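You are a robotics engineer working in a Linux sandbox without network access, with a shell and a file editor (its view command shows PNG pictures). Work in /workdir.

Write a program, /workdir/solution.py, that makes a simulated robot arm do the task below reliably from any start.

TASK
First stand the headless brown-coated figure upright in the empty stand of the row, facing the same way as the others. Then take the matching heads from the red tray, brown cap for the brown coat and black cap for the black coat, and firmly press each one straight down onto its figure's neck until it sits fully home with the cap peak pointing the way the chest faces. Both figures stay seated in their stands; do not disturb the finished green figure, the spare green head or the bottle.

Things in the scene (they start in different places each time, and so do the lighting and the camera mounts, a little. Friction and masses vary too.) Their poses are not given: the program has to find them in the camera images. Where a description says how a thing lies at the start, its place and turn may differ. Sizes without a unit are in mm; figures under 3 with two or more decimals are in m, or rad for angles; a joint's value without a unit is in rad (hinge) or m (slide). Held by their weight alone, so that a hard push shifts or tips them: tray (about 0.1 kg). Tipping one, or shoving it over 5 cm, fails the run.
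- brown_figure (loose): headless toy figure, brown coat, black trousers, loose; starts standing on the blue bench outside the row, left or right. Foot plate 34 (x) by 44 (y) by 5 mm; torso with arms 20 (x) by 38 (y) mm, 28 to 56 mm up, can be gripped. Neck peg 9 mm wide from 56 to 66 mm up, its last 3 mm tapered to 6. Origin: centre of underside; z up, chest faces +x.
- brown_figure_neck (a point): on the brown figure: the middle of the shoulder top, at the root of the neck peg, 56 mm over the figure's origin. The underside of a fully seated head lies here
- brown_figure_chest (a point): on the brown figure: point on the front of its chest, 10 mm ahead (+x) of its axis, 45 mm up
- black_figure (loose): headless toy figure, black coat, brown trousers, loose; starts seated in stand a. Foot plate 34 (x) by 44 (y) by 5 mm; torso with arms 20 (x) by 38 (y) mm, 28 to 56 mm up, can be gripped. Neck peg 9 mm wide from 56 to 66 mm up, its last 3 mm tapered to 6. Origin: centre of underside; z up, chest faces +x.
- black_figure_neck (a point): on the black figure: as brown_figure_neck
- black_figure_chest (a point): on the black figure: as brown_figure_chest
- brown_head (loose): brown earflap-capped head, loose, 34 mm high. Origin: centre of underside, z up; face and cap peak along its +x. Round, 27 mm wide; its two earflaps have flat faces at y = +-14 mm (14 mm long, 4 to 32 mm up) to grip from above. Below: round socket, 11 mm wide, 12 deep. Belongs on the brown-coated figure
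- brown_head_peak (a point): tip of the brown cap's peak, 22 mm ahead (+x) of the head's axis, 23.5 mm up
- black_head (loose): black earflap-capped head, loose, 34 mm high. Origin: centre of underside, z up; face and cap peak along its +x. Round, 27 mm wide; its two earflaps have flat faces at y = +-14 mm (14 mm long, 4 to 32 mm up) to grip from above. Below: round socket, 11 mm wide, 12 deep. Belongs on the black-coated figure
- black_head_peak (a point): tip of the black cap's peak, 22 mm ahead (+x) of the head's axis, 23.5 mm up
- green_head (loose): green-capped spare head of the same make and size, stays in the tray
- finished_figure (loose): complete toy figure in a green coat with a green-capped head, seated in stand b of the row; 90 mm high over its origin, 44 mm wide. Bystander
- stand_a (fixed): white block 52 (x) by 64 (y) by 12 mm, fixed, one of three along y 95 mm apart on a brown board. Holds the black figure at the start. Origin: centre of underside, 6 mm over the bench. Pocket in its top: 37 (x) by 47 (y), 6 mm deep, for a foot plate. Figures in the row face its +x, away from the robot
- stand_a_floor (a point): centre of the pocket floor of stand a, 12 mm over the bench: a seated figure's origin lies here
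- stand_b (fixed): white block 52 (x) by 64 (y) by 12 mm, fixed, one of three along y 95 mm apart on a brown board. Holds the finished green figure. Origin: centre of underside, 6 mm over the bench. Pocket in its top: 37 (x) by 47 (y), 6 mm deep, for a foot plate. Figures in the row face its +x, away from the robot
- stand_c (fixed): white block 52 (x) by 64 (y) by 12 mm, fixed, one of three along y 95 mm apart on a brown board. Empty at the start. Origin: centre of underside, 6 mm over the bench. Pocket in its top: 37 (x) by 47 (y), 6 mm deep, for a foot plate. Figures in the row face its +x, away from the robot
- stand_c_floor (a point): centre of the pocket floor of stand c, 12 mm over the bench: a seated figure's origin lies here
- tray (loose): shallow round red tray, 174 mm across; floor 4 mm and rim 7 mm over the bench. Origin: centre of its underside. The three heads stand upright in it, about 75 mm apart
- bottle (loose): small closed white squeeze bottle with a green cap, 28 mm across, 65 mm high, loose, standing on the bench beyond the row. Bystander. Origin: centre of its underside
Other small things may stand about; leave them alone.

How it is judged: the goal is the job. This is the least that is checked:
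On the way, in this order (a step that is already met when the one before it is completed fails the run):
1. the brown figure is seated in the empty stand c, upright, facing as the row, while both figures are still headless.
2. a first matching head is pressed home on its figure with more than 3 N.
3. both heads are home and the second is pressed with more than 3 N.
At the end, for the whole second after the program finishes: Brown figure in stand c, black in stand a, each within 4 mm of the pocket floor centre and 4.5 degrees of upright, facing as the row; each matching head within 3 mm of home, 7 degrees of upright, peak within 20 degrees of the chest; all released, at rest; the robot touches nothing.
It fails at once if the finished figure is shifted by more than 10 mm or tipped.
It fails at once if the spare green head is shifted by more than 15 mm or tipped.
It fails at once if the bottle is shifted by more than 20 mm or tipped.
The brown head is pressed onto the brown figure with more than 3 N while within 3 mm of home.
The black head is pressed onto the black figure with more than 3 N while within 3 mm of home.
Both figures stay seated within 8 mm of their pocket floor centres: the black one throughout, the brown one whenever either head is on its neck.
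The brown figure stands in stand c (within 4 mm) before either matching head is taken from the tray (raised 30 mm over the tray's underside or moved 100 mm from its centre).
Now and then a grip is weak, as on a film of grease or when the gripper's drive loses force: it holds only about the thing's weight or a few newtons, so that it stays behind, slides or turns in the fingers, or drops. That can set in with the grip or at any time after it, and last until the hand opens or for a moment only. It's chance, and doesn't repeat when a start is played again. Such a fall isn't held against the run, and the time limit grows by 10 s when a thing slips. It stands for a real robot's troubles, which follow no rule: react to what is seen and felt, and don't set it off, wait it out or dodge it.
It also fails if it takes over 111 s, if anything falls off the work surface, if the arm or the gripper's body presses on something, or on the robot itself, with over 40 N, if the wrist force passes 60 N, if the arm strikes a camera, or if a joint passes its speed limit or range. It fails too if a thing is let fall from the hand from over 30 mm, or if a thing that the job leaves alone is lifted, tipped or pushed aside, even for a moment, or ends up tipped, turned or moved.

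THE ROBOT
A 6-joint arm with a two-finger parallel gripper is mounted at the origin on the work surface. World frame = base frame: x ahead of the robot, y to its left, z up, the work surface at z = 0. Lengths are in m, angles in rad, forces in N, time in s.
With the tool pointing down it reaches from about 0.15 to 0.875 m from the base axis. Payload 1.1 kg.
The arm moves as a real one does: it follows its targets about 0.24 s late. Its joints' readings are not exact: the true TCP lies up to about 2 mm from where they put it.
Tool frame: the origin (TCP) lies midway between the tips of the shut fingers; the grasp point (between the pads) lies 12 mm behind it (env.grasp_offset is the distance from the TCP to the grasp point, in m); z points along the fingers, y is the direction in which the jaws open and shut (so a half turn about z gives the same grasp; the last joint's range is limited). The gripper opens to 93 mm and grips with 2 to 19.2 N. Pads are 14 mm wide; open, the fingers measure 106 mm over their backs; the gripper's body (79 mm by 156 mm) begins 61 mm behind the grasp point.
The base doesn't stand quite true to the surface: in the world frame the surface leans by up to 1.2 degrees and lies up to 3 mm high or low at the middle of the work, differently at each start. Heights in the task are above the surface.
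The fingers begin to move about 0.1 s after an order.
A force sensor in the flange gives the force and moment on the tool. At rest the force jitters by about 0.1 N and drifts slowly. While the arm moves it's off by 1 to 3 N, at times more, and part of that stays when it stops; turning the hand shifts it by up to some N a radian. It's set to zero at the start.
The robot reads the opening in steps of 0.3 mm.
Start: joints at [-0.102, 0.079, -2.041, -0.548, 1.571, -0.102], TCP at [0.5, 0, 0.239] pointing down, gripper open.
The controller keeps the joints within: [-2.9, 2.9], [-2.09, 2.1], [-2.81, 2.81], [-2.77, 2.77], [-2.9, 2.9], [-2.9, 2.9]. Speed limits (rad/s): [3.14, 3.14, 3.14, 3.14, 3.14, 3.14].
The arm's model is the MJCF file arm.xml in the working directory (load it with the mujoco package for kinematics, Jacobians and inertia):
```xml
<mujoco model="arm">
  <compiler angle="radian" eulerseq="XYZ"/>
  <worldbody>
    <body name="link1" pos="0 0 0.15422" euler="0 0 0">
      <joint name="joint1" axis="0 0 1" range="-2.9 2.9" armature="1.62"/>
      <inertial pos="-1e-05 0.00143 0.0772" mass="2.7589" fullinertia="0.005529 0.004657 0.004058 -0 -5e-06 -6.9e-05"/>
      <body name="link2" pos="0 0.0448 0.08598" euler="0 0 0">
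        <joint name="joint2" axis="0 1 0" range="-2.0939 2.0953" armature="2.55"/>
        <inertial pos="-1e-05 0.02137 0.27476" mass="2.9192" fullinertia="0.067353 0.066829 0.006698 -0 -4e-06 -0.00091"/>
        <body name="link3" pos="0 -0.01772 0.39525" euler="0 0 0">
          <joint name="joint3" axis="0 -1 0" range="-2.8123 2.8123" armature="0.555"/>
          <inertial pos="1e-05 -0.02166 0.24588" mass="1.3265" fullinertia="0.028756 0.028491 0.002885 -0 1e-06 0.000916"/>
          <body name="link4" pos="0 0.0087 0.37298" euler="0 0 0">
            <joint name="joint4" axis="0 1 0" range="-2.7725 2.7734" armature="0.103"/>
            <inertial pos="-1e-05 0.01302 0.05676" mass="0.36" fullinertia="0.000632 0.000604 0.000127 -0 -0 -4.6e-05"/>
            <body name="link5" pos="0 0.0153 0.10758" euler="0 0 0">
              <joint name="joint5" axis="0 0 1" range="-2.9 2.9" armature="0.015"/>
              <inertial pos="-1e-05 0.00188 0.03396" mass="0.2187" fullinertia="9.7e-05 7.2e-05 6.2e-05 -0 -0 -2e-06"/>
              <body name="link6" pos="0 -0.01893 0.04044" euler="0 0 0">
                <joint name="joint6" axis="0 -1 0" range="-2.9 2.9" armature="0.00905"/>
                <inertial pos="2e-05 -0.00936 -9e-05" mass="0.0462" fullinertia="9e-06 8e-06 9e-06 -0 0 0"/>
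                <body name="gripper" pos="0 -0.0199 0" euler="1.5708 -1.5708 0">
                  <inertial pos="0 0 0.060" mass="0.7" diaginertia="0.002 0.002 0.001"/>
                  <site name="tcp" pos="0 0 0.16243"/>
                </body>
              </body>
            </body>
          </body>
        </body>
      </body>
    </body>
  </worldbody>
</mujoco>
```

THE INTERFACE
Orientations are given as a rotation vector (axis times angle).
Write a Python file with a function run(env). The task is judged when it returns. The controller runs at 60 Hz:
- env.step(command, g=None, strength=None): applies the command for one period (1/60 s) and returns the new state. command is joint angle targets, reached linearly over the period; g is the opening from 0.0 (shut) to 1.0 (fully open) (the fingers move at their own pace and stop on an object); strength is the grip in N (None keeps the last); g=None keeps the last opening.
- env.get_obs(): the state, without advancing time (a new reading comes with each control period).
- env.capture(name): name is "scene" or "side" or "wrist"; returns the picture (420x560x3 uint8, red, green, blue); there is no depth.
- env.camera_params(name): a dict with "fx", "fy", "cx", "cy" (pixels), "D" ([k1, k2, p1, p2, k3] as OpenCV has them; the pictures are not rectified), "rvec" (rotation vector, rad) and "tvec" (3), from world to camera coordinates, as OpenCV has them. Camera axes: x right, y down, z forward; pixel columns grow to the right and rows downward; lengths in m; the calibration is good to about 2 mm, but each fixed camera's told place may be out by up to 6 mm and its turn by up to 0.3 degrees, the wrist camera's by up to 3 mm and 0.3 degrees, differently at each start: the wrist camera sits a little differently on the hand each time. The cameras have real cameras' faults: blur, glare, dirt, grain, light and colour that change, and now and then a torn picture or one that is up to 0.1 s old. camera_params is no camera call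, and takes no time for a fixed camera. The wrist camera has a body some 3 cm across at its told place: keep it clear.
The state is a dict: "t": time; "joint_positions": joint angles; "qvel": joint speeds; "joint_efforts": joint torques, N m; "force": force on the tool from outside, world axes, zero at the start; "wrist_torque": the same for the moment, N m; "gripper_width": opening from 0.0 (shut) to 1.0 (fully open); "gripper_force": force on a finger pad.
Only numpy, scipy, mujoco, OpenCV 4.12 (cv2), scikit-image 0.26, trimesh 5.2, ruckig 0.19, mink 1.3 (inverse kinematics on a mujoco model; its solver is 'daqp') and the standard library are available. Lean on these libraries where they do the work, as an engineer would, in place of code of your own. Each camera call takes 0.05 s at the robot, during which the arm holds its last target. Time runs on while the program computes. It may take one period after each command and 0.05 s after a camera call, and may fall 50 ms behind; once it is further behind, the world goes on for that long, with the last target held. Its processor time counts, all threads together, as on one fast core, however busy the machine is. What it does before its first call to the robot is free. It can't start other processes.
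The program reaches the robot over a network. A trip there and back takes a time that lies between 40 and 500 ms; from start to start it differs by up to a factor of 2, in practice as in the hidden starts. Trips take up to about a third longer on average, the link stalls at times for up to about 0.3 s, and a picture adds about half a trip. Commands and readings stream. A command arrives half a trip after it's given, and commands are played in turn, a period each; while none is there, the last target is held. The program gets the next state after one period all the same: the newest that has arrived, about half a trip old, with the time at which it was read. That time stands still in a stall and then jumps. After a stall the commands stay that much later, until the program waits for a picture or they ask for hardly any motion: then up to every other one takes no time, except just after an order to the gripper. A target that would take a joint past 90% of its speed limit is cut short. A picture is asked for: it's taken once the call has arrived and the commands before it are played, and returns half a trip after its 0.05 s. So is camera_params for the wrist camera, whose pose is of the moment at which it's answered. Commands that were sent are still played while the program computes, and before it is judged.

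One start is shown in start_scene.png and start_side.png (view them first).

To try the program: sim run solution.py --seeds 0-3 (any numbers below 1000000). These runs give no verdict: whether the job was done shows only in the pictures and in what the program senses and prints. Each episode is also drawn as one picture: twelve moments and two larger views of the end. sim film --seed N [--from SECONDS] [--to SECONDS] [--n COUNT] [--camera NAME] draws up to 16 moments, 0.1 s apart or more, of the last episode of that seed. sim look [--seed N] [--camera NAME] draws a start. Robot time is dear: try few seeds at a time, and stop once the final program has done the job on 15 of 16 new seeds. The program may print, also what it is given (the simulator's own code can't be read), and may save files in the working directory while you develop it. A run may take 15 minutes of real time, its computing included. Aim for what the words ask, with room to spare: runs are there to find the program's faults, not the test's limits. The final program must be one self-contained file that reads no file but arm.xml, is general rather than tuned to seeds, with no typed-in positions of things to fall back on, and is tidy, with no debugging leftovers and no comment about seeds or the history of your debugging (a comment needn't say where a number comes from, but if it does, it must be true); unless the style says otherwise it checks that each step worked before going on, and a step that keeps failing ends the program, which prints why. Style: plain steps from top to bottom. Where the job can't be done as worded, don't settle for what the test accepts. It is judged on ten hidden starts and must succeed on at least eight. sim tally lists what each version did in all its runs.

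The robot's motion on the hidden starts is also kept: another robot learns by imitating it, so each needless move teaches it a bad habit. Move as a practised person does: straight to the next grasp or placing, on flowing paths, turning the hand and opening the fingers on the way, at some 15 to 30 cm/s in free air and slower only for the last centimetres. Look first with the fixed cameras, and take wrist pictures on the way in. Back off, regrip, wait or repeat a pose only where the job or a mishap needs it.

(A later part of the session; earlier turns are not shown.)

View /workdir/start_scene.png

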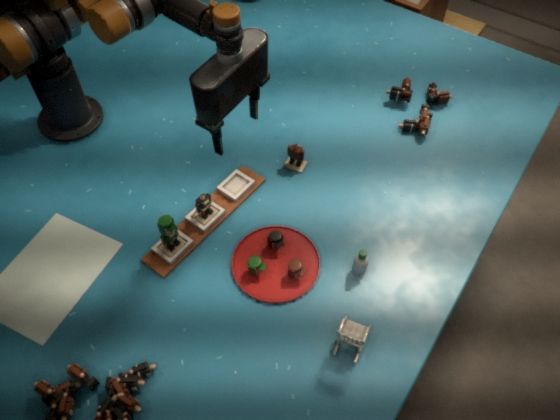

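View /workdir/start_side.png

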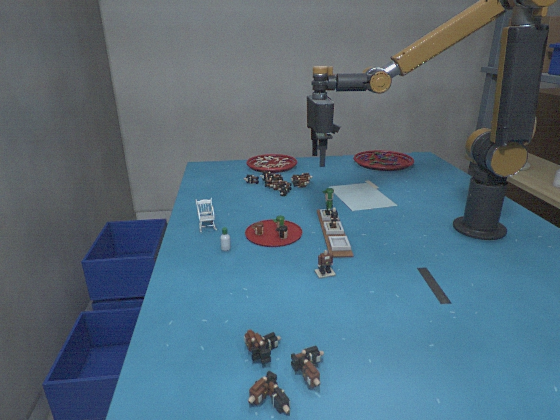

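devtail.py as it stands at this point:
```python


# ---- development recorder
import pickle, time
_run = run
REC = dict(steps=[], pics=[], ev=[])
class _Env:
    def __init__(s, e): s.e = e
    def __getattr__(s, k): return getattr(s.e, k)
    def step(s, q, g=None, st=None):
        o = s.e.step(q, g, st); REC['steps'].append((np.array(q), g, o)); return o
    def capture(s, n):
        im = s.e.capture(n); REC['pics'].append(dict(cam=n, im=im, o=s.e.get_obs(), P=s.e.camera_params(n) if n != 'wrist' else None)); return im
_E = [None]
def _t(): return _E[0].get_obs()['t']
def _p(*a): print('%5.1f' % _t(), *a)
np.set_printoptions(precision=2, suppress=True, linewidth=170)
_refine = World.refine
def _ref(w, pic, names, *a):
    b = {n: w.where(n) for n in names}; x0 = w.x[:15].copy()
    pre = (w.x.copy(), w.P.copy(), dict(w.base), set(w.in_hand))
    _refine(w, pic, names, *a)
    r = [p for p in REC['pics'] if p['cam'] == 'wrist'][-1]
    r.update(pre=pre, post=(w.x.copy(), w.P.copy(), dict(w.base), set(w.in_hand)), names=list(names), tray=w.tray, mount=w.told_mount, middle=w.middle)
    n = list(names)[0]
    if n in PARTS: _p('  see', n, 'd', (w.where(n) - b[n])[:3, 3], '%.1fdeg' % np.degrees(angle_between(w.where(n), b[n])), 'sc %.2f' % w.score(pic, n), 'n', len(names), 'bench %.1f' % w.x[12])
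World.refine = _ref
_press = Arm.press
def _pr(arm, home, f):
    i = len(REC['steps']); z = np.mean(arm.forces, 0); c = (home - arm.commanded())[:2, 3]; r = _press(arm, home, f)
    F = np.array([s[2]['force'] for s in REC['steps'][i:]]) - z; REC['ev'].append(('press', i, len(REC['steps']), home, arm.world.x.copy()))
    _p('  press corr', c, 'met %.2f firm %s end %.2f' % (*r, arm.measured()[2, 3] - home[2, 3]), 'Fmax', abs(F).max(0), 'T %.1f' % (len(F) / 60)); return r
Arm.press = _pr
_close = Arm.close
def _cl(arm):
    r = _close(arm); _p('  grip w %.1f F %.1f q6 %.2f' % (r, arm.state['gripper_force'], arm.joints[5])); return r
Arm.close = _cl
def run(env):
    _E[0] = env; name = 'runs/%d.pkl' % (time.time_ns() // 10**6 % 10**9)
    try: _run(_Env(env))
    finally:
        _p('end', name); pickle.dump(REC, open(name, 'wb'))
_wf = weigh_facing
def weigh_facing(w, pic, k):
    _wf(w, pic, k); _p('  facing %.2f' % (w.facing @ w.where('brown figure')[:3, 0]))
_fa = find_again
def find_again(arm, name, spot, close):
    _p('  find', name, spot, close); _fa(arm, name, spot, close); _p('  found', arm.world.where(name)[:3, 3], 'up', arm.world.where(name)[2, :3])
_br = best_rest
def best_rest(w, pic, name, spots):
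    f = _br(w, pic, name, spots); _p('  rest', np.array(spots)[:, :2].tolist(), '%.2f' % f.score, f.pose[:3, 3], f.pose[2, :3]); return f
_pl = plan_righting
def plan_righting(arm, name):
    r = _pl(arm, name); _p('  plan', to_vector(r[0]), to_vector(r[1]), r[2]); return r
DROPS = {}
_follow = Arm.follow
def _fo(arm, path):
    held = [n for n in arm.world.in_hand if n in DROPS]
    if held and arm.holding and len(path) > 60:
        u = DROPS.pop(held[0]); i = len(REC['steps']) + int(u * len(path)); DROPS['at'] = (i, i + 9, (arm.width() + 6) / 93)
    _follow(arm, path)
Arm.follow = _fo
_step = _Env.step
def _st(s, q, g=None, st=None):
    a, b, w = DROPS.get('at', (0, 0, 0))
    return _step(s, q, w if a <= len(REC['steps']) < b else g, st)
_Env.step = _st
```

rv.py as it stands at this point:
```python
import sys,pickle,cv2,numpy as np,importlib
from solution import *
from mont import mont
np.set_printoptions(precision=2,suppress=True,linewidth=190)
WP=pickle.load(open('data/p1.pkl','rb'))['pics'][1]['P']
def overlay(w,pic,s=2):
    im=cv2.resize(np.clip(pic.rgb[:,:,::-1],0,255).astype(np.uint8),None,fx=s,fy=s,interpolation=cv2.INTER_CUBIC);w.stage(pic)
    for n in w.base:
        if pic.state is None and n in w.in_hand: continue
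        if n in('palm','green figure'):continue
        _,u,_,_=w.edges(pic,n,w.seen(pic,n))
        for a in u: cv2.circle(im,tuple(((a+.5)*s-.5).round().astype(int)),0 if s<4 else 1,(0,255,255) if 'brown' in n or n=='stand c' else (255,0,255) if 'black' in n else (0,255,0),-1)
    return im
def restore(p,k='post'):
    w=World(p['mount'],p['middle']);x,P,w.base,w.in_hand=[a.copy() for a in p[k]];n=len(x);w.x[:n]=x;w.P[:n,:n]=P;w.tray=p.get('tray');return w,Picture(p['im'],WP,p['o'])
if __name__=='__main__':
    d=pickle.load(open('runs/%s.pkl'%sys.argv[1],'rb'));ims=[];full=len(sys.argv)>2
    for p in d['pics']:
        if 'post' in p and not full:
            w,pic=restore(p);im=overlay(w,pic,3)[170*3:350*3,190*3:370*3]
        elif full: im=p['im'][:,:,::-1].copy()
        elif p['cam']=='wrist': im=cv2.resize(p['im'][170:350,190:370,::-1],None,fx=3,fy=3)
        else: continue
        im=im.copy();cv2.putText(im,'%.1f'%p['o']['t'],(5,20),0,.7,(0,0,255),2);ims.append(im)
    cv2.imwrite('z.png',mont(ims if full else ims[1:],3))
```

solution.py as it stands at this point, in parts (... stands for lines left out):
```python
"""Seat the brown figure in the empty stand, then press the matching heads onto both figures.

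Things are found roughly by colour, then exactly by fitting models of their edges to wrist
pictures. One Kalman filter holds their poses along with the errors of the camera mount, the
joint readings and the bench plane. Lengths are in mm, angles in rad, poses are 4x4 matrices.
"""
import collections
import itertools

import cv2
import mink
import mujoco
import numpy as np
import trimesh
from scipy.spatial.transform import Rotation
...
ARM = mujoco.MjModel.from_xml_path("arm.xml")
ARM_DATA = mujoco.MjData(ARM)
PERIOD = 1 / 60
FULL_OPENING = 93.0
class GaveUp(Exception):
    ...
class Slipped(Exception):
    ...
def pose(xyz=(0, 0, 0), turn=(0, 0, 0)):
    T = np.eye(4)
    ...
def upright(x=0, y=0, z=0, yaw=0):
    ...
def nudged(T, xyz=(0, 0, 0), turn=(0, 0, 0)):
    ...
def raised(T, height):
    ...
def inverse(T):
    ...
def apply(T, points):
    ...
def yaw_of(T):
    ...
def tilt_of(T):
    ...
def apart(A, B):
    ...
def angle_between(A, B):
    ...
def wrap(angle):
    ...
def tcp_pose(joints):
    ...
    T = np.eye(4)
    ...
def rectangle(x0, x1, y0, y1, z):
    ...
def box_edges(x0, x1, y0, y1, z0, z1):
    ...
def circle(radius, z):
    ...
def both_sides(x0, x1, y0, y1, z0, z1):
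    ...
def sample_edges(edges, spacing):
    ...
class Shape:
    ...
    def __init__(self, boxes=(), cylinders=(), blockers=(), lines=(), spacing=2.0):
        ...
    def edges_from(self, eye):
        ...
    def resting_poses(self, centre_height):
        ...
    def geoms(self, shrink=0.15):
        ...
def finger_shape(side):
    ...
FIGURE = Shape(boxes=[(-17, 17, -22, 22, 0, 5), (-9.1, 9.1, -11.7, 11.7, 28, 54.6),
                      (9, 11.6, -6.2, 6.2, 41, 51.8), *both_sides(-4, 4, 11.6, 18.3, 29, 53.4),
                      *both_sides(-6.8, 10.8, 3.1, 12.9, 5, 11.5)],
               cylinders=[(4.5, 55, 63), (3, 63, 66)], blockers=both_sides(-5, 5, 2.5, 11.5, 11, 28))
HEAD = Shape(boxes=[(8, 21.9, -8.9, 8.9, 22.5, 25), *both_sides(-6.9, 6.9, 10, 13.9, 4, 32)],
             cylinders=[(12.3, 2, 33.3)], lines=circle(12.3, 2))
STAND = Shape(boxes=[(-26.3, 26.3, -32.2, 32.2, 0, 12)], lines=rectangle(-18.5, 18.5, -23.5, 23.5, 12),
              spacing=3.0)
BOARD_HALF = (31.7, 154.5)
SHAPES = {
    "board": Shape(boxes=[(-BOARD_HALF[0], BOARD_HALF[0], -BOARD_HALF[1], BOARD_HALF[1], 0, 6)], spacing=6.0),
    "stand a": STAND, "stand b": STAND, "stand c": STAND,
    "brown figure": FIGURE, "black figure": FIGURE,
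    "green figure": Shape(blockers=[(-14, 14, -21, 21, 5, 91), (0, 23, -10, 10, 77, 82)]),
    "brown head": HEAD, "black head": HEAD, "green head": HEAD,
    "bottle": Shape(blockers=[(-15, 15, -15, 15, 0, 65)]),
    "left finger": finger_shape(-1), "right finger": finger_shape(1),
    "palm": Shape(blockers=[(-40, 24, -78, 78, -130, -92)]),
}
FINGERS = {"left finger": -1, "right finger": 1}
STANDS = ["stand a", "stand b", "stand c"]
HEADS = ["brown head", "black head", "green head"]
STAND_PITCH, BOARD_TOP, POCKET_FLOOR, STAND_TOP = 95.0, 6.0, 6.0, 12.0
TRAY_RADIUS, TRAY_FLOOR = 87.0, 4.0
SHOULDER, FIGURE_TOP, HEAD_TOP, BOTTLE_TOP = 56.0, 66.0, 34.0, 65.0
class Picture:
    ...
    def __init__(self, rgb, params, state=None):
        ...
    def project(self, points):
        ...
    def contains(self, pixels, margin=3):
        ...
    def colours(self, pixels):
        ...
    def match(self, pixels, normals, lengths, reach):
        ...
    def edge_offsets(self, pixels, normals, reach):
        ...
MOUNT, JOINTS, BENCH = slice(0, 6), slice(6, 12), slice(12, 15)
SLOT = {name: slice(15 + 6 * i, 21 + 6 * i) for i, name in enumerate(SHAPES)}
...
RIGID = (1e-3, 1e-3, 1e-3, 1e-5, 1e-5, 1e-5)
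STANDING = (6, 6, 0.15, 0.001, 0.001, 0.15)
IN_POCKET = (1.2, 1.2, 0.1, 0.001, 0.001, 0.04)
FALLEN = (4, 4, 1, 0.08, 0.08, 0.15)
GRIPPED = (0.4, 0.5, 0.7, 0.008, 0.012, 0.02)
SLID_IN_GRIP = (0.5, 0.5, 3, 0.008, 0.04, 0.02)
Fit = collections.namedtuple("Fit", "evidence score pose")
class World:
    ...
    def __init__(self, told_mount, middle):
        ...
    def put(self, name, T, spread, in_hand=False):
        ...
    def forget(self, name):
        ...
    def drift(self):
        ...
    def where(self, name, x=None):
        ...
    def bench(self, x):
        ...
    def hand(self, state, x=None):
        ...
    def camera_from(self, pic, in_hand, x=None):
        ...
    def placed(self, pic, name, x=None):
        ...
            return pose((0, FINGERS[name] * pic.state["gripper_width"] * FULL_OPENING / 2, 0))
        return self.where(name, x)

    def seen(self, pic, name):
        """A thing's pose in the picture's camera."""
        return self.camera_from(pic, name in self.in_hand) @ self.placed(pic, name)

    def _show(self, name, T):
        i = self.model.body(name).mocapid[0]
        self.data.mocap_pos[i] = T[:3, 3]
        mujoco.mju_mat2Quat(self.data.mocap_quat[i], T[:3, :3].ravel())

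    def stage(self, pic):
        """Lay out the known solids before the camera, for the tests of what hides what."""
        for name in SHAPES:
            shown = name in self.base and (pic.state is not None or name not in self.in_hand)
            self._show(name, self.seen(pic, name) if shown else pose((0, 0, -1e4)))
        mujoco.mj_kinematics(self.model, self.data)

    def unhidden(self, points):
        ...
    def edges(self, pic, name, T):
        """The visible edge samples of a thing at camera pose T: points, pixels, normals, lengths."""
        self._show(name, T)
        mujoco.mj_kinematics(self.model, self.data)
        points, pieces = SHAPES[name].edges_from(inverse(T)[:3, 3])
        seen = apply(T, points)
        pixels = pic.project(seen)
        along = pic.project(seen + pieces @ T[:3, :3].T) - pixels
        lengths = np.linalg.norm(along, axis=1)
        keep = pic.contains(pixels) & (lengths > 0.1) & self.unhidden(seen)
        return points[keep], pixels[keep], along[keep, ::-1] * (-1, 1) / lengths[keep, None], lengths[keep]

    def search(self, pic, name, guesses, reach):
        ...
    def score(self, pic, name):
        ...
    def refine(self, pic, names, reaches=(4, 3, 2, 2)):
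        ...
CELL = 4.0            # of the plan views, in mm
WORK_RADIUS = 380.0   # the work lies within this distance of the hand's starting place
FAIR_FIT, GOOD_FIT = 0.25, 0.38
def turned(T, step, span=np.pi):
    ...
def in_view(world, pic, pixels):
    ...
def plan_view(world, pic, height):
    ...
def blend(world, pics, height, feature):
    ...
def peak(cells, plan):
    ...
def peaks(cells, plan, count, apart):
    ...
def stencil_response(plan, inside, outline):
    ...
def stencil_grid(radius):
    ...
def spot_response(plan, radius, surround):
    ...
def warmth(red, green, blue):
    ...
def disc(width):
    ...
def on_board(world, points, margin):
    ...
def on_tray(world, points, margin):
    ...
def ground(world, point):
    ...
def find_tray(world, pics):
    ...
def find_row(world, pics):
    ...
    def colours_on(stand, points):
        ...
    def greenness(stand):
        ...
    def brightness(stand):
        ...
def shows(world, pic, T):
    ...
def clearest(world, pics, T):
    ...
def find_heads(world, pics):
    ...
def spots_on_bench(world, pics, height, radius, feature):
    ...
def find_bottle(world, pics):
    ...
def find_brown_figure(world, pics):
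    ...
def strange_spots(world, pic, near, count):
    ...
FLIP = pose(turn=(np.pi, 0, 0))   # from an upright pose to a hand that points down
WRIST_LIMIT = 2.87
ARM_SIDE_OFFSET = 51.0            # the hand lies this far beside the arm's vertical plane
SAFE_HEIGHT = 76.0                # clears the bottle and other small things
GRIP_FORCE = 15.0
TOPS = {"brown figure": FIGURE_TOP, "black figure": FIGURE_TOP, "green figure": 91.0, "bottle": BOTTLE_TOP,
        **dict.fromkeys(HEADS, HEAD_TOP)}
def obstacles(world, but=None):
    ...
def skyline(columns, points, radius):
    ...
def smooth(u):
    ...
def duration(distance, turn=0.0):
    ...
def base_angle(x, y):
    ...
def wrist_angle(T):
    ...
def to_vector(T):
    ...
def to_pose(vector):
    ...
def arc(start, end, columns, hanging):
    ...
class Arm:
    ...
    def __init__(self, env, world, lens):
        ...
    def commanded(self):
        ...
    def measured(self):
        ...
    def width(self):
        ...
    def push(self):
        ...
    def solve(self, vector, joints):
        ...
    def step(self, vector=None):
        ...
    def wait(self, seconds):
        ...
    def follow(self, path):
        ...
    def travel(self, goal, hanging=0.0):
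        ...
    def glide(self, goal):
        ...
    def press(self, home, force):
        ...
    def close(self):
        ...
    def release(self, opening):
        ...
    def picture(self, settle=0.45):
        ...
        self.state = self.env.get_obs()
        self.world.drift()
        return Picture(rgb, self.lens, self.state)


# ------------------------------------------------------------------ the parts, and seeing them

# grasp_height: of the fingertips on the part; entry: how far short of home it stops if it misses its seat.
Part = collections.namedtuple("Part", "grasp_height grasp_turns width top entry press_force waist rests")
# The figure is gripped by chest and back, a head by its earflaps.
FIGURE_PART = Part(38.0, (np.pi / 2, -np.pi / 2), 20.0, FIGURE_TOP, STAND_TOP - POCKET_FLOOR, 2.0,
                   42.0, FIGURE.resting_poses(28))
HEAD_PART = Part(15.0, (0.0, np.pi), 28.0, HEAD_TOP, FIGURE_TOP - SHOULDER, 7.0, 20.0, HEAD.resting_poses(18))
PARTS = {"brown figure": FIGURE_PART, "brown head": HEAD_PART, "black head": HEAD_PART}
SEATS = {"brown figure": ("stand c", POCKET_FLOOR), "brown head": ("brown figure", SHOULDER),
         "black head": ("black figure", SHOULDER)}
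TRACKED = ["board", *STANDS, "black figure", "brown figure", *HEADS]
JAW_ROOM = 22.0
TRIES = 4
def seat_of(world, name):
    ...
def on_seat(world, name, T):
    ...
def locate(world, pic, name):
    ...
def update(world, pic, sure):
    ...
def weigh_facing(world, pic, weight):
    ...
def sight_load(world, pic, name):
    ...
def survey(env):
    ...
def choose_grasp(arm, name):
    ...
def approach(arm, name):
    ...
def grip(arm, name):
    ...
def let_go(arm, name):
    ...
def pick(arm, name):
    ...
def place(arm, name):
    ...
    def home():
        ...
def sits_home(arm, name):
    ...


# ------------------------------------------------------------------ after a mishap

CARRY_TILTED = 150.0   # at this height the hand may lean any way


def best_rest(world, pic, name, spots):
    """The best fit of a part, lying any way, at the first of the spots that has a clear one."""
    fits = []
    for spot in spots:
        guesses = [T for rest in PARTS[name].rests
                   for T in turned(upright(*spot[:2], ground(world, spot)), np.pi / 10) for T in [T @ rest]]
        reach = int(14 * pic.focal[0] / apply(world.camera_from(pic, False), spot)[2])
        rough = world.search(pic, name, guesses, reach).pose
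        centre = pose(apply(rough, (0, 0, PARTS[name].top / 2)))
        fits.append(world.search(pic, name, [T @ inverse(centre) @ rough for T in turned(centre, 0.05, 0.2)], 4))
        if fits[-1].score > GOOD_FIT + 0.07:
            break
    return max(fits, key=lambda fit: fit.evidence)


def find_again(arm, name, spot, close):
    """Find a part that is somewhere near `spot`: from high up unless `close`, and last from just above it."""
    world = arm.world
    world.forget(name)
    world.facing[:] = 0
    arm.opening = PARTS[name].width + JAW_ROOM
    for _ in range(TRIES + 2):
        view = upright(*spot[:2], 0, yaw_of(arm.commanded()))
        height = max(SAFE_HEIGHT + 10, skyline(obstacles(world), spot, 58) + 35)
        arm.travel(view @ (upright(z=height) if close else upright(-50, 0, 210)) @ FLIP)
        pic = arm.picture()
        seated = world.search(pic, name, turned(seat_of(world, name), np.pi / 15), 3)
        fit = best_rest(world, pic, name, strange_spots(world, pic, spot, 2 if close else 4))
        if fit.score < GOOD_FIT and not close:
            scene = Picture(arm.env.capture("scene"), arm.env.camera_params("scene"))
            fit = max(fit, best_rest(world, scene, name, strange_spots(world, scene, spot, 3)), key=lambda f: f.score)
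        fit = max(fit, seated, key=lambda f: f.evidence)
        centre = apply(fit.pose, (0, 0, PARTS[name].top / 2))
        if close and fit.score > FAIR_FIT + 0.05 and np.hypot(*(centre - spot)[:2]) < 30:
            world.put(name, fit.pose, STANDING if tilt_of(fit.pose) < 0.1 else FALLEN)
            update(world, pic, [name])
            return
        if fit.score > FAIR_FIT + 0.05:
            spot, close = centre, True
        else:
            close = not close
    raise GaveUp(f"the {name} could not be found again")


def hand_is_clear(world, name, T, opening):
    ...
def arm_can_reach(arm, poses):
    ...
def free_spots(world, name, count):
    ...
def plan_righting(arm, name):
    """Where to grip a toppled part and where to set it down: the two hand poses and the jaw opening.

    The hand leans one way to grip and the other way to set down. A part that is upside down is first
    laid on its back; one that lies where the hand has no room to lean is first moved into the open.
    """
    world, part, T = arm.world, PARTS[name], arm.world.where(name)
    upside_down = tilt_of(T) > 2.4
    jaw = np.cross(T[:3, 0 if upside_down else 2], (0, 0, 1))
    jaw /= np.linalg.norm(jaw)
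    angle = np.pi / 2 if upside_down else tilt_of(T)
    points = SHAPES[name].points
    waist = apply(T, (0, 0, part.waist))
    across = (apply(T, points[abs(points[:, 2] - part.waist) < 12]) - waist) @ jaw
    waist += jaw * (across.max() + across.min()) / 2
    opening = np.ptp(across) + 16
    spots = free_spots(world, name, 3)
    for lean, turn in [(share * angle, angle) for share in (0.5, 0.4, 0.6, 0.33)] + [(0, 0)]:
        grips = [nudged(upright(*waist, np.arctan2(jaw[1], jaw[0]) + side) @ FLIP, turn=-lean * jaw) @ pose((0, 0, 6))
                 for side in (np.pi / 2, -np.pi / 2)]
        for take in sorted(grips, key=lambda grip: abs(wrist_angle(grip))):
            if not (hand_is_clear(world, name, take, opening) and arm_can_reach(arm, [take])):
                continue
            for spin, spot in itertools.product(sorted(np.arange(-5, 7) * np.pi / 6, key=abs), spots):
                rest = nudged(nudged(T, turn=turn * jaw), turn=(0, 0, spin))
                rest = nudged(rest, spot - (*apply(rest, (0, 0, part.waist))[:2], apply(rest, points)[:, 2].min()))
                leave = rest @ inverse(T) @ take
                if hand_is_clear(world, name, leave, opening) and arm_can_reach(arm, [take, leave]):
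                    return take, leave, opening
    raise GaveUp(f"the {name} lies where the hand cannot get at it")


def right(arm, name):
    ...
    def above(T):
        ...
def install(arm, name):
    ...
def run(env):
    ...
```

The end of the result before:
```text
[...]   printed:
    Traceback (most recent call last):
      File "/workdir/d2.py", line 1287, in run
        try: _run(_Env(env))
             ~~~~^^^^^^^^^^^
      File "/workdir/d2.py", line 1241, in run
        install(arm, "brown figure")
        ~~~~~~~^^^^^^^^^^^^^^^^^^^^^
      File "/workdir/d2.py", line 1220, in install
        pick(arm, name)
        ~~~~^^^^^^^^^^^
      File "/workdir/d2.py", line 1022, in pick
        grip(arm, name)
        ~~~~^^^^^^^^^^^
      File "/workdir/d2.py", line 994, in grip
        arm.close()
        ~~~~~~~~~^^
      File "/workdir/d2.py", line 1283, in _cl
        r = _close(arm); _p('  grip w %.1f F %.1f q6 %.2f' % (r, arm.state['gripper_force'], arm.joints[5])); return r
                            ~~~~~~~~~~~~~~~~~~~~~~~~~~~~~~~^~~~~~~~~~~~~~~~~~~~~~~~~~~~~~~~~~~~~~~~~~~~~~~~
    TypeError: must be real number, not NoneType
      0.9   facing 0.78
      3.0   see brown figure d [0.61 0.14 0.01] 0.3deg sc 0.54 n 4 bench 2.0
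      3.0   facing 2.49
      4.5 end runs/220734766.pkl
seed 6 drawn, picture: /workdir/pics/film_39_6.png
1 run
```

```bash
cd /workdir; wc -l solution.py; grep -c '^def \|^class ' solution.py; grep '^def \|^class ' solution.py | sort | uniq -d; sed -i "s/% (r, arm.state\['gripper_force'\]/% (arm.width(), arm.state['gripper_force']/" devtail.py
mk(){ (cat solution.py devtail.py; echo "DROPS.update($2)") > $1; }; mk d1.py "{'brown figure':.55}"; mk d2.py "{'brown head':.55}"
sim run d1.py --seeds 3 | cut -c1-170;  sim run d2.py --seeds 6 | cut -c1-170
```

```text
1247 solution.py
79
seed 3: ran (40.05 s, 1.9 s of it while the program computed)
  peaks (forces smoothed over 0.04 s; joint_speed as a share of its limit): {'wrist_N': 9.67, 'joint_speed': 0.57}
  printed:
      1.1   facing 0.36
      3.2   see brown figure d [0.37 0.15 0.02] 0.0deg sc 0.58 n 4 bench -3.7
      3.2   facing 1.85
      4.7   grip w 19.9 F 15.0 q6 0.98
    the brown figure is not in the fingers; looking for it
      6.4   find brown figure [530.98 -32.93 135.01] False
      8.2   rest [[571.3713471064675, -67.9141312335083], [547.3713471064675, -95.9141312335083], [431.37134710646757, 36.08586876649171], [667.3713471064675, 48.08586876
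     10.1   rest [[571.3713471064675, -67.9141312335083], [551.3713471064675, -99.9141312335083]] 0.60 [571.98 -64.2    0.  ] [0. 0. 1.]
     10.2   see brown figure d [ 0.38 -0.07 -0.  ] 1.1deg sc 0.60 n 5 bench -3.7
     10.2   found [572.37 -64.27  -0.  ] up [ 0. -0.  1.]
     11.5   see brown figure d [ 0.08 -0.03  0.01] 0.2deg sc 0.57 n 5 bench -3.7
     11.5   facing 0.98
     12.9   grip w 19.9 F 15.0 q6 1.14
     15.3   see brown figure d [ 0.17 -0.   -0.29] 0.5deg sc 0.41 n 7 bench -3.8
     17.5   press corr [0.17 0.09] met 0.28 firm True end 0.22 Fmax [1.   1.09 6.1 ] T 2.2
     18.3   see brown figure d [0.14 0.27 0.  ] 0.3deg sc 0.39 n 6 bench -3.9
    the brown figure is home
     20.8   see brown head d [1.   0.96 0.01] 0.2deg sc 0.56 n 3 bench -3.9
     22.3   grip w 27.8 F 15.0 q6 0.02
     24.8   see brown head d [ 0.05  0.01 -0.4 ] 0.4deg sc 0.57 n 9 bench -3.9
     27.3   press corr [-0.21 -0.16] met -0.44 firm True end -0.47 Fmax [2.43 0.8  9.07] T 2.5
     28.2   see brown head d [ 1.28 -0.2   0.01] 0.1deg sc 0.55 n 8 bench -4.2
    the brown head is home
     30.2   see black head d [ 0.   -0.02  0.03] 0.0deg sc 0.64 n 5 bench -4.1
     31.8   grip w 27.8 F 15.0 q6 0.07
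     34.1   see black head d [ 0.01  0.02 -0.22] 0.2deg sc 0.48 n 9 bench -3.8
     36.6   press corr [-0.13 -0.48] met -0.37 firm True end -0.40 Fmax [2.58 0.82 9.08] T 2.5
     37.5   see black head d [1.02 0.48 0.01] 0.3deg sc 0.52 n 7 bench -3.9
    the black head is home
     38.6 end runs/220770712.pkl
seed 3 drawn, picture: /workdir/pics/film_40_3.png
1 run
seed 6: ran (106.22 s, 6.31 s of it while the program computed)
  peaks (forces smoothed over 0.04 s; joint_speed as a share of its limit): {'wrist_N': 26.76, 'joint_speed': 0.59}
  printed:
      0.9   facing 0.78
      3.1   see brown figure d [0.73 0.   0.  ] 0.3deg sc 0.52 n 4 bench 2.2
      3.1   facing 2.43
      4.5   grip w 19.9 F 15.0 q6 0.88
      7.4   see brown figure d [ 0.34 -0.28 -0.12] 1.1deg sc 0.44 n 7 bench 2.5
     10.2   press corr [-0.08 -0.05] met -1.13 firm True end -1.16 Fmax [1.19 1.73 5.96] T 2.8
     11.1   see brown figure d [-0.07 -0.5   0.  ] 1.7deg sc 0.42 n 6 bench 2.6
    the brown figure is home
     13.4   see brown head d [ 0.32 -0.06 -0.01] 0.2deg sc 0.40 n 6 bench 2.8
     15.2   grip w 27.8 F 15.0 q6 -0.01
    the brown head is not in the fingers; looking for it
     16.7   find brown head [ 523.33 -215.02  132.43] False
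     18.5   rest [[511.8154165388667, -207.95847308520115], [555.8154165388667, -215.95847308520115], [555.8154165388667, -367.95847308520115], [503.8154165388667, -243.9
     20.4   rest [[511.8154165388667, -215.95847308520115], [555.8154165388667, -215.95847308520115]] 0.31 [ 564.42 -207.77   10.17] [-0.9   0.    0.43]
     22.3   rest [[559.8154165388667, -207.95847308520115], [527.8154165388667, -227.95847308520115]] 0.33 [ 534.61 -216.11   13.9 ] [0. 1. 0.]
     22.4   see brown head d [-0.68  0.44  0.06] 3.1deg sc 0.34 n 8 bench 3.1
     22.4   found [ 533.93 -215.67   13.96] up [ 0.04  1.   -0.02]
    the brown head has toppled; righting it
     22.6   plan [ 537.53 -198.7     9.32    0.92    0.8    -0.  ] [ 316.52 -112.08   13.81    0.92   -0.8    -0.  ] 45.78520661723117
     26.3   grip w 33.8 F 15.0 q6 -0.99
     31.9   press corr [-0. -0.] met 5.36 firm True end 4.77 Fmax [ 4.59  1.62 21.12] T 2.9
     33.1   find brown head [ 321.79 -120.22   19.79] True
     35.5   rest [[311.8154165388667, -111.95847308520113], [439.8154165388667, -71.95847308520113]] 0.58 [ 329.47 -125.89   13.9 ] [0. 1. 0.]
     35.6   see brown head d [ 0.59 -0.33 -0.  ] 2.1deg sc 0.59 n 5 bench 3.1
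     35.6   found [ 330.06 -126.22   13.9 ] up [-0.03  1.   -0.01]
    the brown head has toppled; righting it
     36.0   plan [ 309.5  -120.54    7.76   -0.62    0.     -0.  ] [ 315.49 -125.97    8.21   -0.62    0.     -0.  ] 45.5796658551447
     40.0   grip w 34.7 F 15.0 q6 0.10
     44.8   press corr [-0.  0.] met -0.01 firm True end -0.06 Fmax [1.94 1.06 7.51] T 3.8
     46.1   find brown head [ 322.74 -121.96   14.18] True
     47.7   rest [[315.8154165388667, -119.95847308520113], [439.8154165388667, -71.95847308520113]] 0.59 [ 336.75 -134.03   13.9 ] [0. 1. 0.]
     47.8   see brown head d [-0.29 -0.32  0.26] 1.0deg sc 0.60 n 5 bench 3.2
     47.8   found [ 336.46 -134.34   14.16] up [-0.    1.    0.02]
    the brown head has toppled; righting it
     47.9   plan [ 315.62 -129.69    8.47   -0.58    0.     -0.  ] [ 315.72 -126.23    8.18   -0.58    0.     -0.  ] 44.910050657058434
     51.1   grip w 34.7 F 15.0 q6 0.04
     55.6   press corr [0. 0.] met 0.64 firm True end 0.60 Fmax [0.93 2.05 5.99] T 3.5
     56.9   find brown head [ 322.66 -121.78   14.74] True
     58.2   rest [[315.8154165388667, -119.95847308520113], [435.8154165388667, -159.95847308520115]] 0.58 [ 336.31 -133.23   13.9 ] [0. 1. 0.]
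     58.2   see brown head d [0.07 0.15 0.27] 1.3deg sc 0.60 n 5 bench 3.2
     58.2   found [ 336.39 -133.08   14.17] up [-0.    1.    0.02]
    the brown head has toppled; righting it
     58.4   plan [ 315.34 -129.47    8.64   -0.53    0.     -0.  ] [ 316.04 -126.43    8.28   -0.53    0.     -0.  ] 44.84504719933934
     61.6   grip w 34.7 F 15.0 q6 -0.01
     66.0   press corr [-0.  0.] met 0.65 firm True end 0.62 Fmax [1.78 1.46 7.57] T 3.4
     67.2   find brown head [ 322.81 -121.67   14.84] True
     68.9   rest [[315.8154165388667, -119.95847308520113], [439.8154165388667, -75.95847308520113]] 0.30 [ 320.07 -111.36   12.19] [0.92 0.38 0.  ]
     70.9   rest [[315.8154165388667, -119.95847308520113], [435.8154165388667, -167.95847308520115], [439.8154165388667, -71.95847308520113], [431.8154165388667, -127.95
     72.9   rest [[315.8154165388667, -119.95847308520113], [439.8154165388667, -71.95847308520113]] 0.57 [ 337.16 -131.75   13.9 ] [0. 1. 0.]
     72.9   see brown head d [ 0.22 -0.74  0.15] 1.9deg sc 0.61 n 5 bench 3.2
     72.9   found [ 337.38 -132.5    14.05] up [0.   1.   0.02]
    the brown head has toppled; righting it
     73.1   plan [ 316.21 -129.66    8.38   -0.49    0.     -0.  ] [ 316.27 -126.57    8.17   -0.49    0.     -0.  ] 44.815235376424624
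     76.2   grip w 34.7 F 15.0 q6 -0.04
     80.6   press corr [ 0. -0.] met 0.52 firm True end 0.49 Fmax [1.61 1.27 5.87] T 3.4
     81.9   find brown head [ 322.73 -121.52   14.61] True
     83.4   rest [[315.8154165388667, -119.95847308520113], [439.8154165388667, -75.95847308520113]] 0.59 [ 337.65 -130.77   13.9 ] [0. 1. 0.]
     83.5   see brown head d [-0.69 -0.69  0.31] 1.7deg sc 0.56 n 5 bench 3.2
     83.5   found [ 336.96 -131.46   14.21] up [-0.01  1.    0.02]
    the brown head has toppled; righting it
     83.6   plan [ 315.67 -129.78    8.58   -0.44    0.     -0.  ] [ 316.65 -126.74    8.22   -0.44    0.     -0.  ] 44.925741405573746
     86.8   grip w 34.7 F 15.0 q6 -0.10
     91.1   press corr [-0. -0.] met 0.64 firm True end 0.61 Fmax [1.27 1.94 7.12] T 3.4
     92.3   find brown head [ 322.92 -121.43   14.79] True
     93.8   rest [[315.8154165388667, -119.95847308520113], [435.8154165388667, -167.95847308520115]] 0.58 [ 337.86 -130.38   13.9 ] [0. 1. 0.]
     93.8   see brown head d [ 0.31 -0.11  0.33] 1.7deg sc 0.61 n 5 bench 3.2
     93.8   found [ 338.17 -130.5    14.23] up [-0.01  1.    0.02]
    the brown head has toppled; righting it
     94.3   plan [ 316.82 -130.      8.69   -0.38    0.     -0.  ] [ 317.03 -126.9     8.3    -0.38    0.     -0.  ] 44.942758289013526
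     97.4   grip w 34.7 F 15.0 q6 -0.15
    102.0   press corr [ 0. -0.] met 0.68 firm True end 0.65 Fmax [1.42 1.4  6.59] T 3.6
    103.3   find brown head [ 323.02 -121.31   14.89] True
    104.7   rest [[315.8154165388667, -119.95847308520113], [439.8154165388667, -75.95847308520113]] 0.58 [ 338.34 -129.28   13.9 ] [0. 1. 0.]
    104.7   see brown head d [ 0.37 -0.39  0.34] 1.7deg sc 0.61 n 5 bench 3.2
    104.7   found [ 338.71 -129.68   14.24] up [-0.    1.    0.02]
    gave up: the brown head kept failing to reach its place
    104.7 end runs/220917292.pkl
seed 6 drawn, picture: /workdir/pics/film_41_6.png
1 run
```

```bash
cd /workdir; cat > q3.py <<'E'
from rv import *
d=pickle.load(open('runs/%s.pkl'%sys.argv[1],'rb'));ims=[]
for p in d['pics']:
    if float(sys.argv[2])<p['o']['t']<float(sys.argv[3]):
        if 'post' in p: w,pic=restore(p);im=overlay(w,pic,2)
        else: im=cv2.resize(p['im'][:,:,::-1],None,fx=2,fy=2)
        im=im[100:700,260:860].copy();cv2.putText(im,'%.1f'%p['o']['t'],(5,20),0,.7,(0,0,255),2);ims.append(im)
cv2.imwrite('z.png',mont(ims,3))
E
python q3.py 220917292 16 48; sim film --seed 6 --from 24.5 --to 34 --n 12 --camera side
```

View /workdir/z.png

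```text
picture: /workdir/pics/part_1_6.png
```

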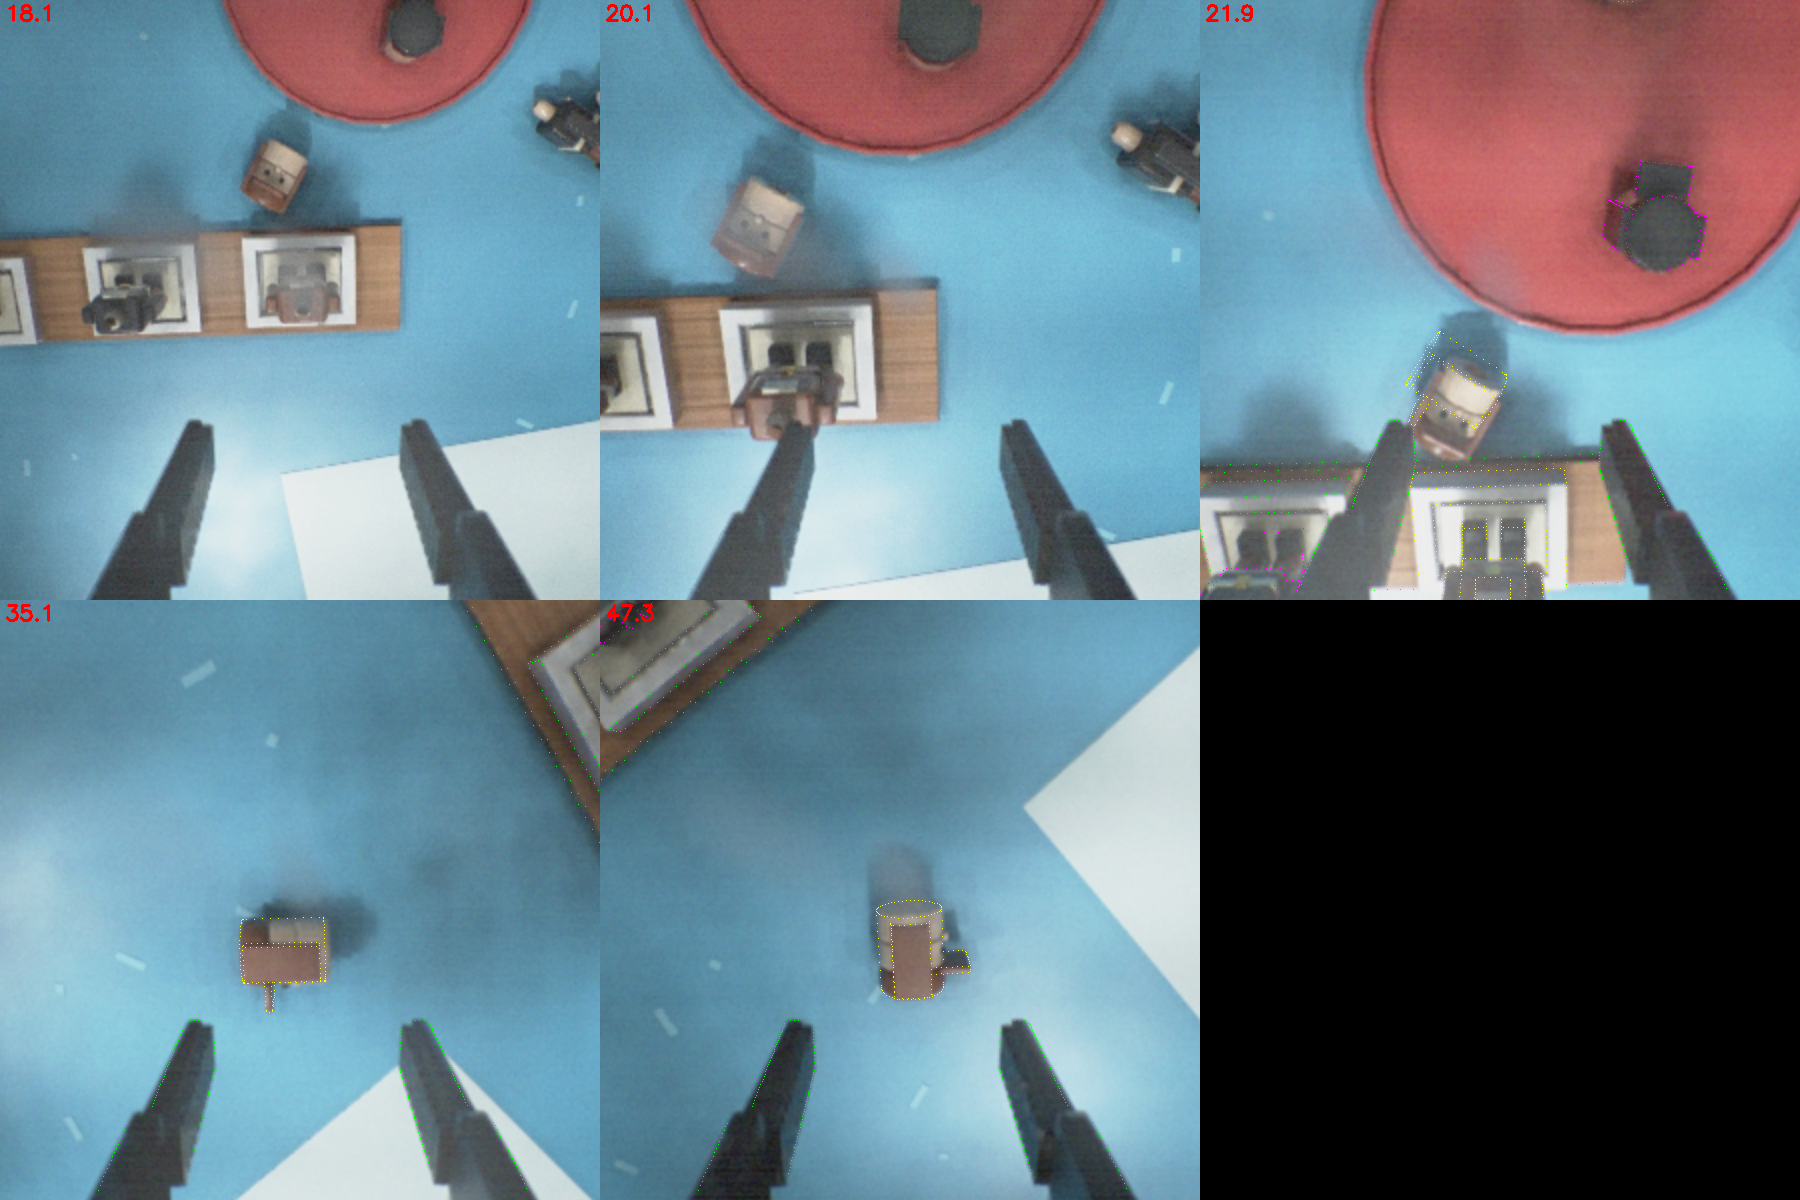

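```bash
cd /workdir; python - <<'E'
s=open('solution.py').read()
def rep(a,b):
    global s
    assert a in s,a
    s=s.replace(a,b)
a=s.index("def best_rest(");b=s.index("def find_again(")
s=s[:a]+'''def colour_merit(world, pic, name, T):
    """About 1, more if the part's light and dark surfaces would lie right at T, less if bench would show through."""
    seen = world.camera_from(pic, False) @ T
    world.show(name, seen)
    light, dark = (apply(seen, points) for points in PARTS[name].tones)
    light, dark = (np.log(pic.colours(pic.project(points)) + 8)[world.unhidden(points)] for points in (light, dark))
    contrast = np.clip(light.mean() - dark.mean(), -0.4, 0.4) if min(len(light), len(dark)) > 3 else 0
    both = np.vstack([light, dark])
    return (1 + 0.4 * contrast) * (warmth(*both.T) > 0).sum() / max(len(both), 1)


def best_rest(world, pic, name, spots):
    """The best fit of a part, lying any way, at the first of the spots that has a clear one."""
    fits = []
    for spot in spots:
        reach = int(14 * pic.focal[0] / apply(world.camera_from(pic, False), spot)[2])
        floor = upright(*spot[:2], ground(world, spot))
        for rest, side in itertools.product(PARTS[name].rests, (0, np.pi)):
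            guesses = [T @ upright(yaw=side) @ rest for T in turned(floor, np.pi / 12, np.pi / 2)]
            rough = world.search(pic, name, guesses, reach).pose
            centre = pose(apply(rough, (0, 0, PARTS[name].top / 2)))
            fit = world.search(pic, name, [T @ inverse(centre) @ rough for T in turned(centre, 0.07, 0.14)], 2)
            merit = colour_merit(world, pic, name, fit.pose)
            fits.append(Fit(fit.evidence * merit, fit.score * merit, fit.pose))
        best = max(fits, key=lambda fit: fit.evidence)
        if best.score > GOOD_FIT:
            break
    return best


'''+s[b:]
s=s.replace("self._show(","self.show(").replace("def _show(","def show(")
rep('''    def show(self, name, T):
        i = self.model.body(name).mocapid[0]
        self.data.mocap_pos[i] = T[:3, 3]
        mujoco.mju_mat2Quat(self.data.mocap_quat[i], T[:3, :3].ravel())
''','''    def show(self, name, T):
        """Set a thing's solids before the camera at T, for the tests of what hides what."""
        i = self.model.body(name).mocapid[0]
        self.data.mocap_pos[i] = T[:3, 3]
        mujoco.mju_mat2Quat(self.data.mocap_quat[i], T[:3, :3].ravel())
        mujoco.mj_kinematics(self.model, self.data)
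''')
rep('''        """Lay out the known solids before the camera, for the tests of what hides what."""''','''        """Show every known thing where it is thought to be."""''')
rep('''pose((0, 0, -1e4)))
        mujoco.mj_kinematics(self.model, self.data)
''','''pose((0, 0, -1e4)))
''')
rep('''        self.show(name, T)
        mujoco.mj_kinematics(self.model, self.data)
''','''        self.show(name, T)
''')
a=s.index("# grasp_height: of");b=s.index("PARTS = {")
s=s[:a]+'''@dataclasses.dataclass
class Part:
    grasp_height: float   # of the fingertips on the part
    grasp_turns: tuple    # of the hand against the part
    width: float          # between the pads
    top: float
    entry: float          # how far short of home it stops if it misses its seat
    press_force: float
    waist: float          # the height at which to grip it when it has toppled
    rests: list           # the ways it can lie
    tones: tuple          # points on its light surfaces and on its dark ones


def points_on(edges):
    return sample_edges(edges, 4.0)[0]


# The figure is gripped by chest and back, a head by its earflaps.
FIGURE_PART = Part(
    grasp_height=38.0, grasp_turns=(np.pi / 2, -np.pi / 2), width=20.0, top=FIGURE_TOP,
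    entry=STAND_TOP - POCKET_FLOOR, press_force=2.0, waist=42.0, rests=FIGURE.resting_poses(28),
    tones=(points_on(box_edges(-15, 15, -20, 20, -0.1, 5.1) + rectangle(11.7, 11.7, -4, 4, 47)),
           points_on(rectangle(-9.2, 9.2, -9, 9, 36) + rectangle(-9.2, 9.2, -9, 9, 47))))
HEAD_PART = Part(
    grasp_height=15.0, grasp_turns=(0.0, np.pi), width=28.0, top=HEAD_TOP,
    entry=FIGURE_TOP - SHOULDER, press_force=7.0, waist=20.0, rests=HEAD.resting_poses(18),
    tones=(points_on(circle(12.4, 5) + circle(12.4, 10) + circle(12.4, 15) + circle(9, 1.9)),
           points_on(circle(12.4, 27) + circle(12.4, 31) + circle(8, 33.4) + box_edges(-4, 4, -14, 14, 8, 28))))
'''+s[b:]
rep("import collections\n","import collections\nimport dataclasses\n")
rep('''                leave = rest @ inverse(T) @ take
                if hand_is_clear(''','''                leave = rest @ inverse(T) @ take
                if turn == 0 and rest[:2, 2] @ spot[:2] < 0:   # the hand leans best from beyond the part
                    continue
                if hand_is_clear(''')
rep("fit.score > FAIR_FIT + 0.05 and np.hypot(*(centre - spot)[:2]) < 30","fit.score > FAIR_FIT + 0.08 and np.hypot(*(centre - spot)[:2]) < 25")
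open('solution.py','w').write(s)
E
cat > q4.py <<'E'
from rv import *
import time,solution
d=pickle.load(open('runs/%s.pkl'%sys.argv[1],'rb'));n=sys.argv[2];ims=[]
ref=[p for p in d['pics'] if 'post' in p]
for p in d['pics']:
    if float(sys.argv[3])<p['o']['t']<float(sys.argv[4]) and p['cam']=='wrist':
        r=min(ref,key=lambda r:abs(r['o']['t']-p['o']['t']));w,_=restore(r);pic=Picture(p['im'],WP,p['o']);w.forget(n)
        sp=strange_spots(w,pic,np.r_[w.hand(p['o'])[:2,3],0],3);t=time.process_time();f=best_rest(w,pic,n,sp);print(p['o']['t'],np.array(sp)[:,:2].ravel(),'%.2f'%f.score,f.pose[:3,3],f.pose[2,:3],'%.1f'%(time.process_time()-t))
        w.put(n,f.pose,FALLEN);w.refine(pic,[n]);u=pic.project(apply(w.seen(pic,n),[0,0,20])).astype(int);ims.append(cv2.getRectSubPix(overlay(w,pic,4),(400,400),tuple(u*4.)))
cv2.imwrite('z.png',mont(ims,4))
E
OMP_NUM_THREADS=1 python q4.py 220917292 "brown head" 16 74
```

View /workdir/z.png

```text
18.1417 [ 511.82 -215.96  555.82 -215.96  551.82 -367.96] 0.18 [ 535.02 -392.55   10.17] [-0.9   0.    0.43] 2.2
20.0833 [ 511.82 -215.96  555.82 -215.96  555.82 -367.96] 0.21 [ 536.32 -391.35   10.05] [-0.73 -0.52  0.45] 3.0
21.875 [ 559.82 -207.96  527.82 -227.96  555.82 -367.96] 0.22 [ 536.95 -395.04   10.17] [-0.9   0.    0.43] 3.6
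35.125 [ 311.82 -115.96  435.82 -163.96  439.82  -71.96] 0.50 [ 330.67 -125.91   13.9 ] [0. 1. 0.] 0.9
47.3083 [ 315.82 -119.96  439.82  -75.96  435.82 -167.96] 0.57 [ 336.2  -134.75   13.9 ] [0. 1. 0.] 0.9
58.1167 [ 315.82 -119.96  435.82 -159.96  439.82  -75.96] 0.56 [ 336.38 -133.07   13.9 ] [0. 1. 0.] 1.0
68.5 [ 315.82 -119.96  439.82  -75.96  435.82 -167.96] 0.53 [ 337.56 -131.12   13.9 ] [0. 1. 0.] 1.0
70.6083 [ 315.82 -119.96  439.82  -71.96  435.82 -167.96] 0.61 [ 337.62 -131.18   13.9 ] [0. 1. 0.] 0.7
72.5833 [ 315.82 -119.96  439.82  -71.96  435.82 -167.96] 0.55 [ 337.18 -131.81   13.9 ] [0. 1. 0.] 0.9
```

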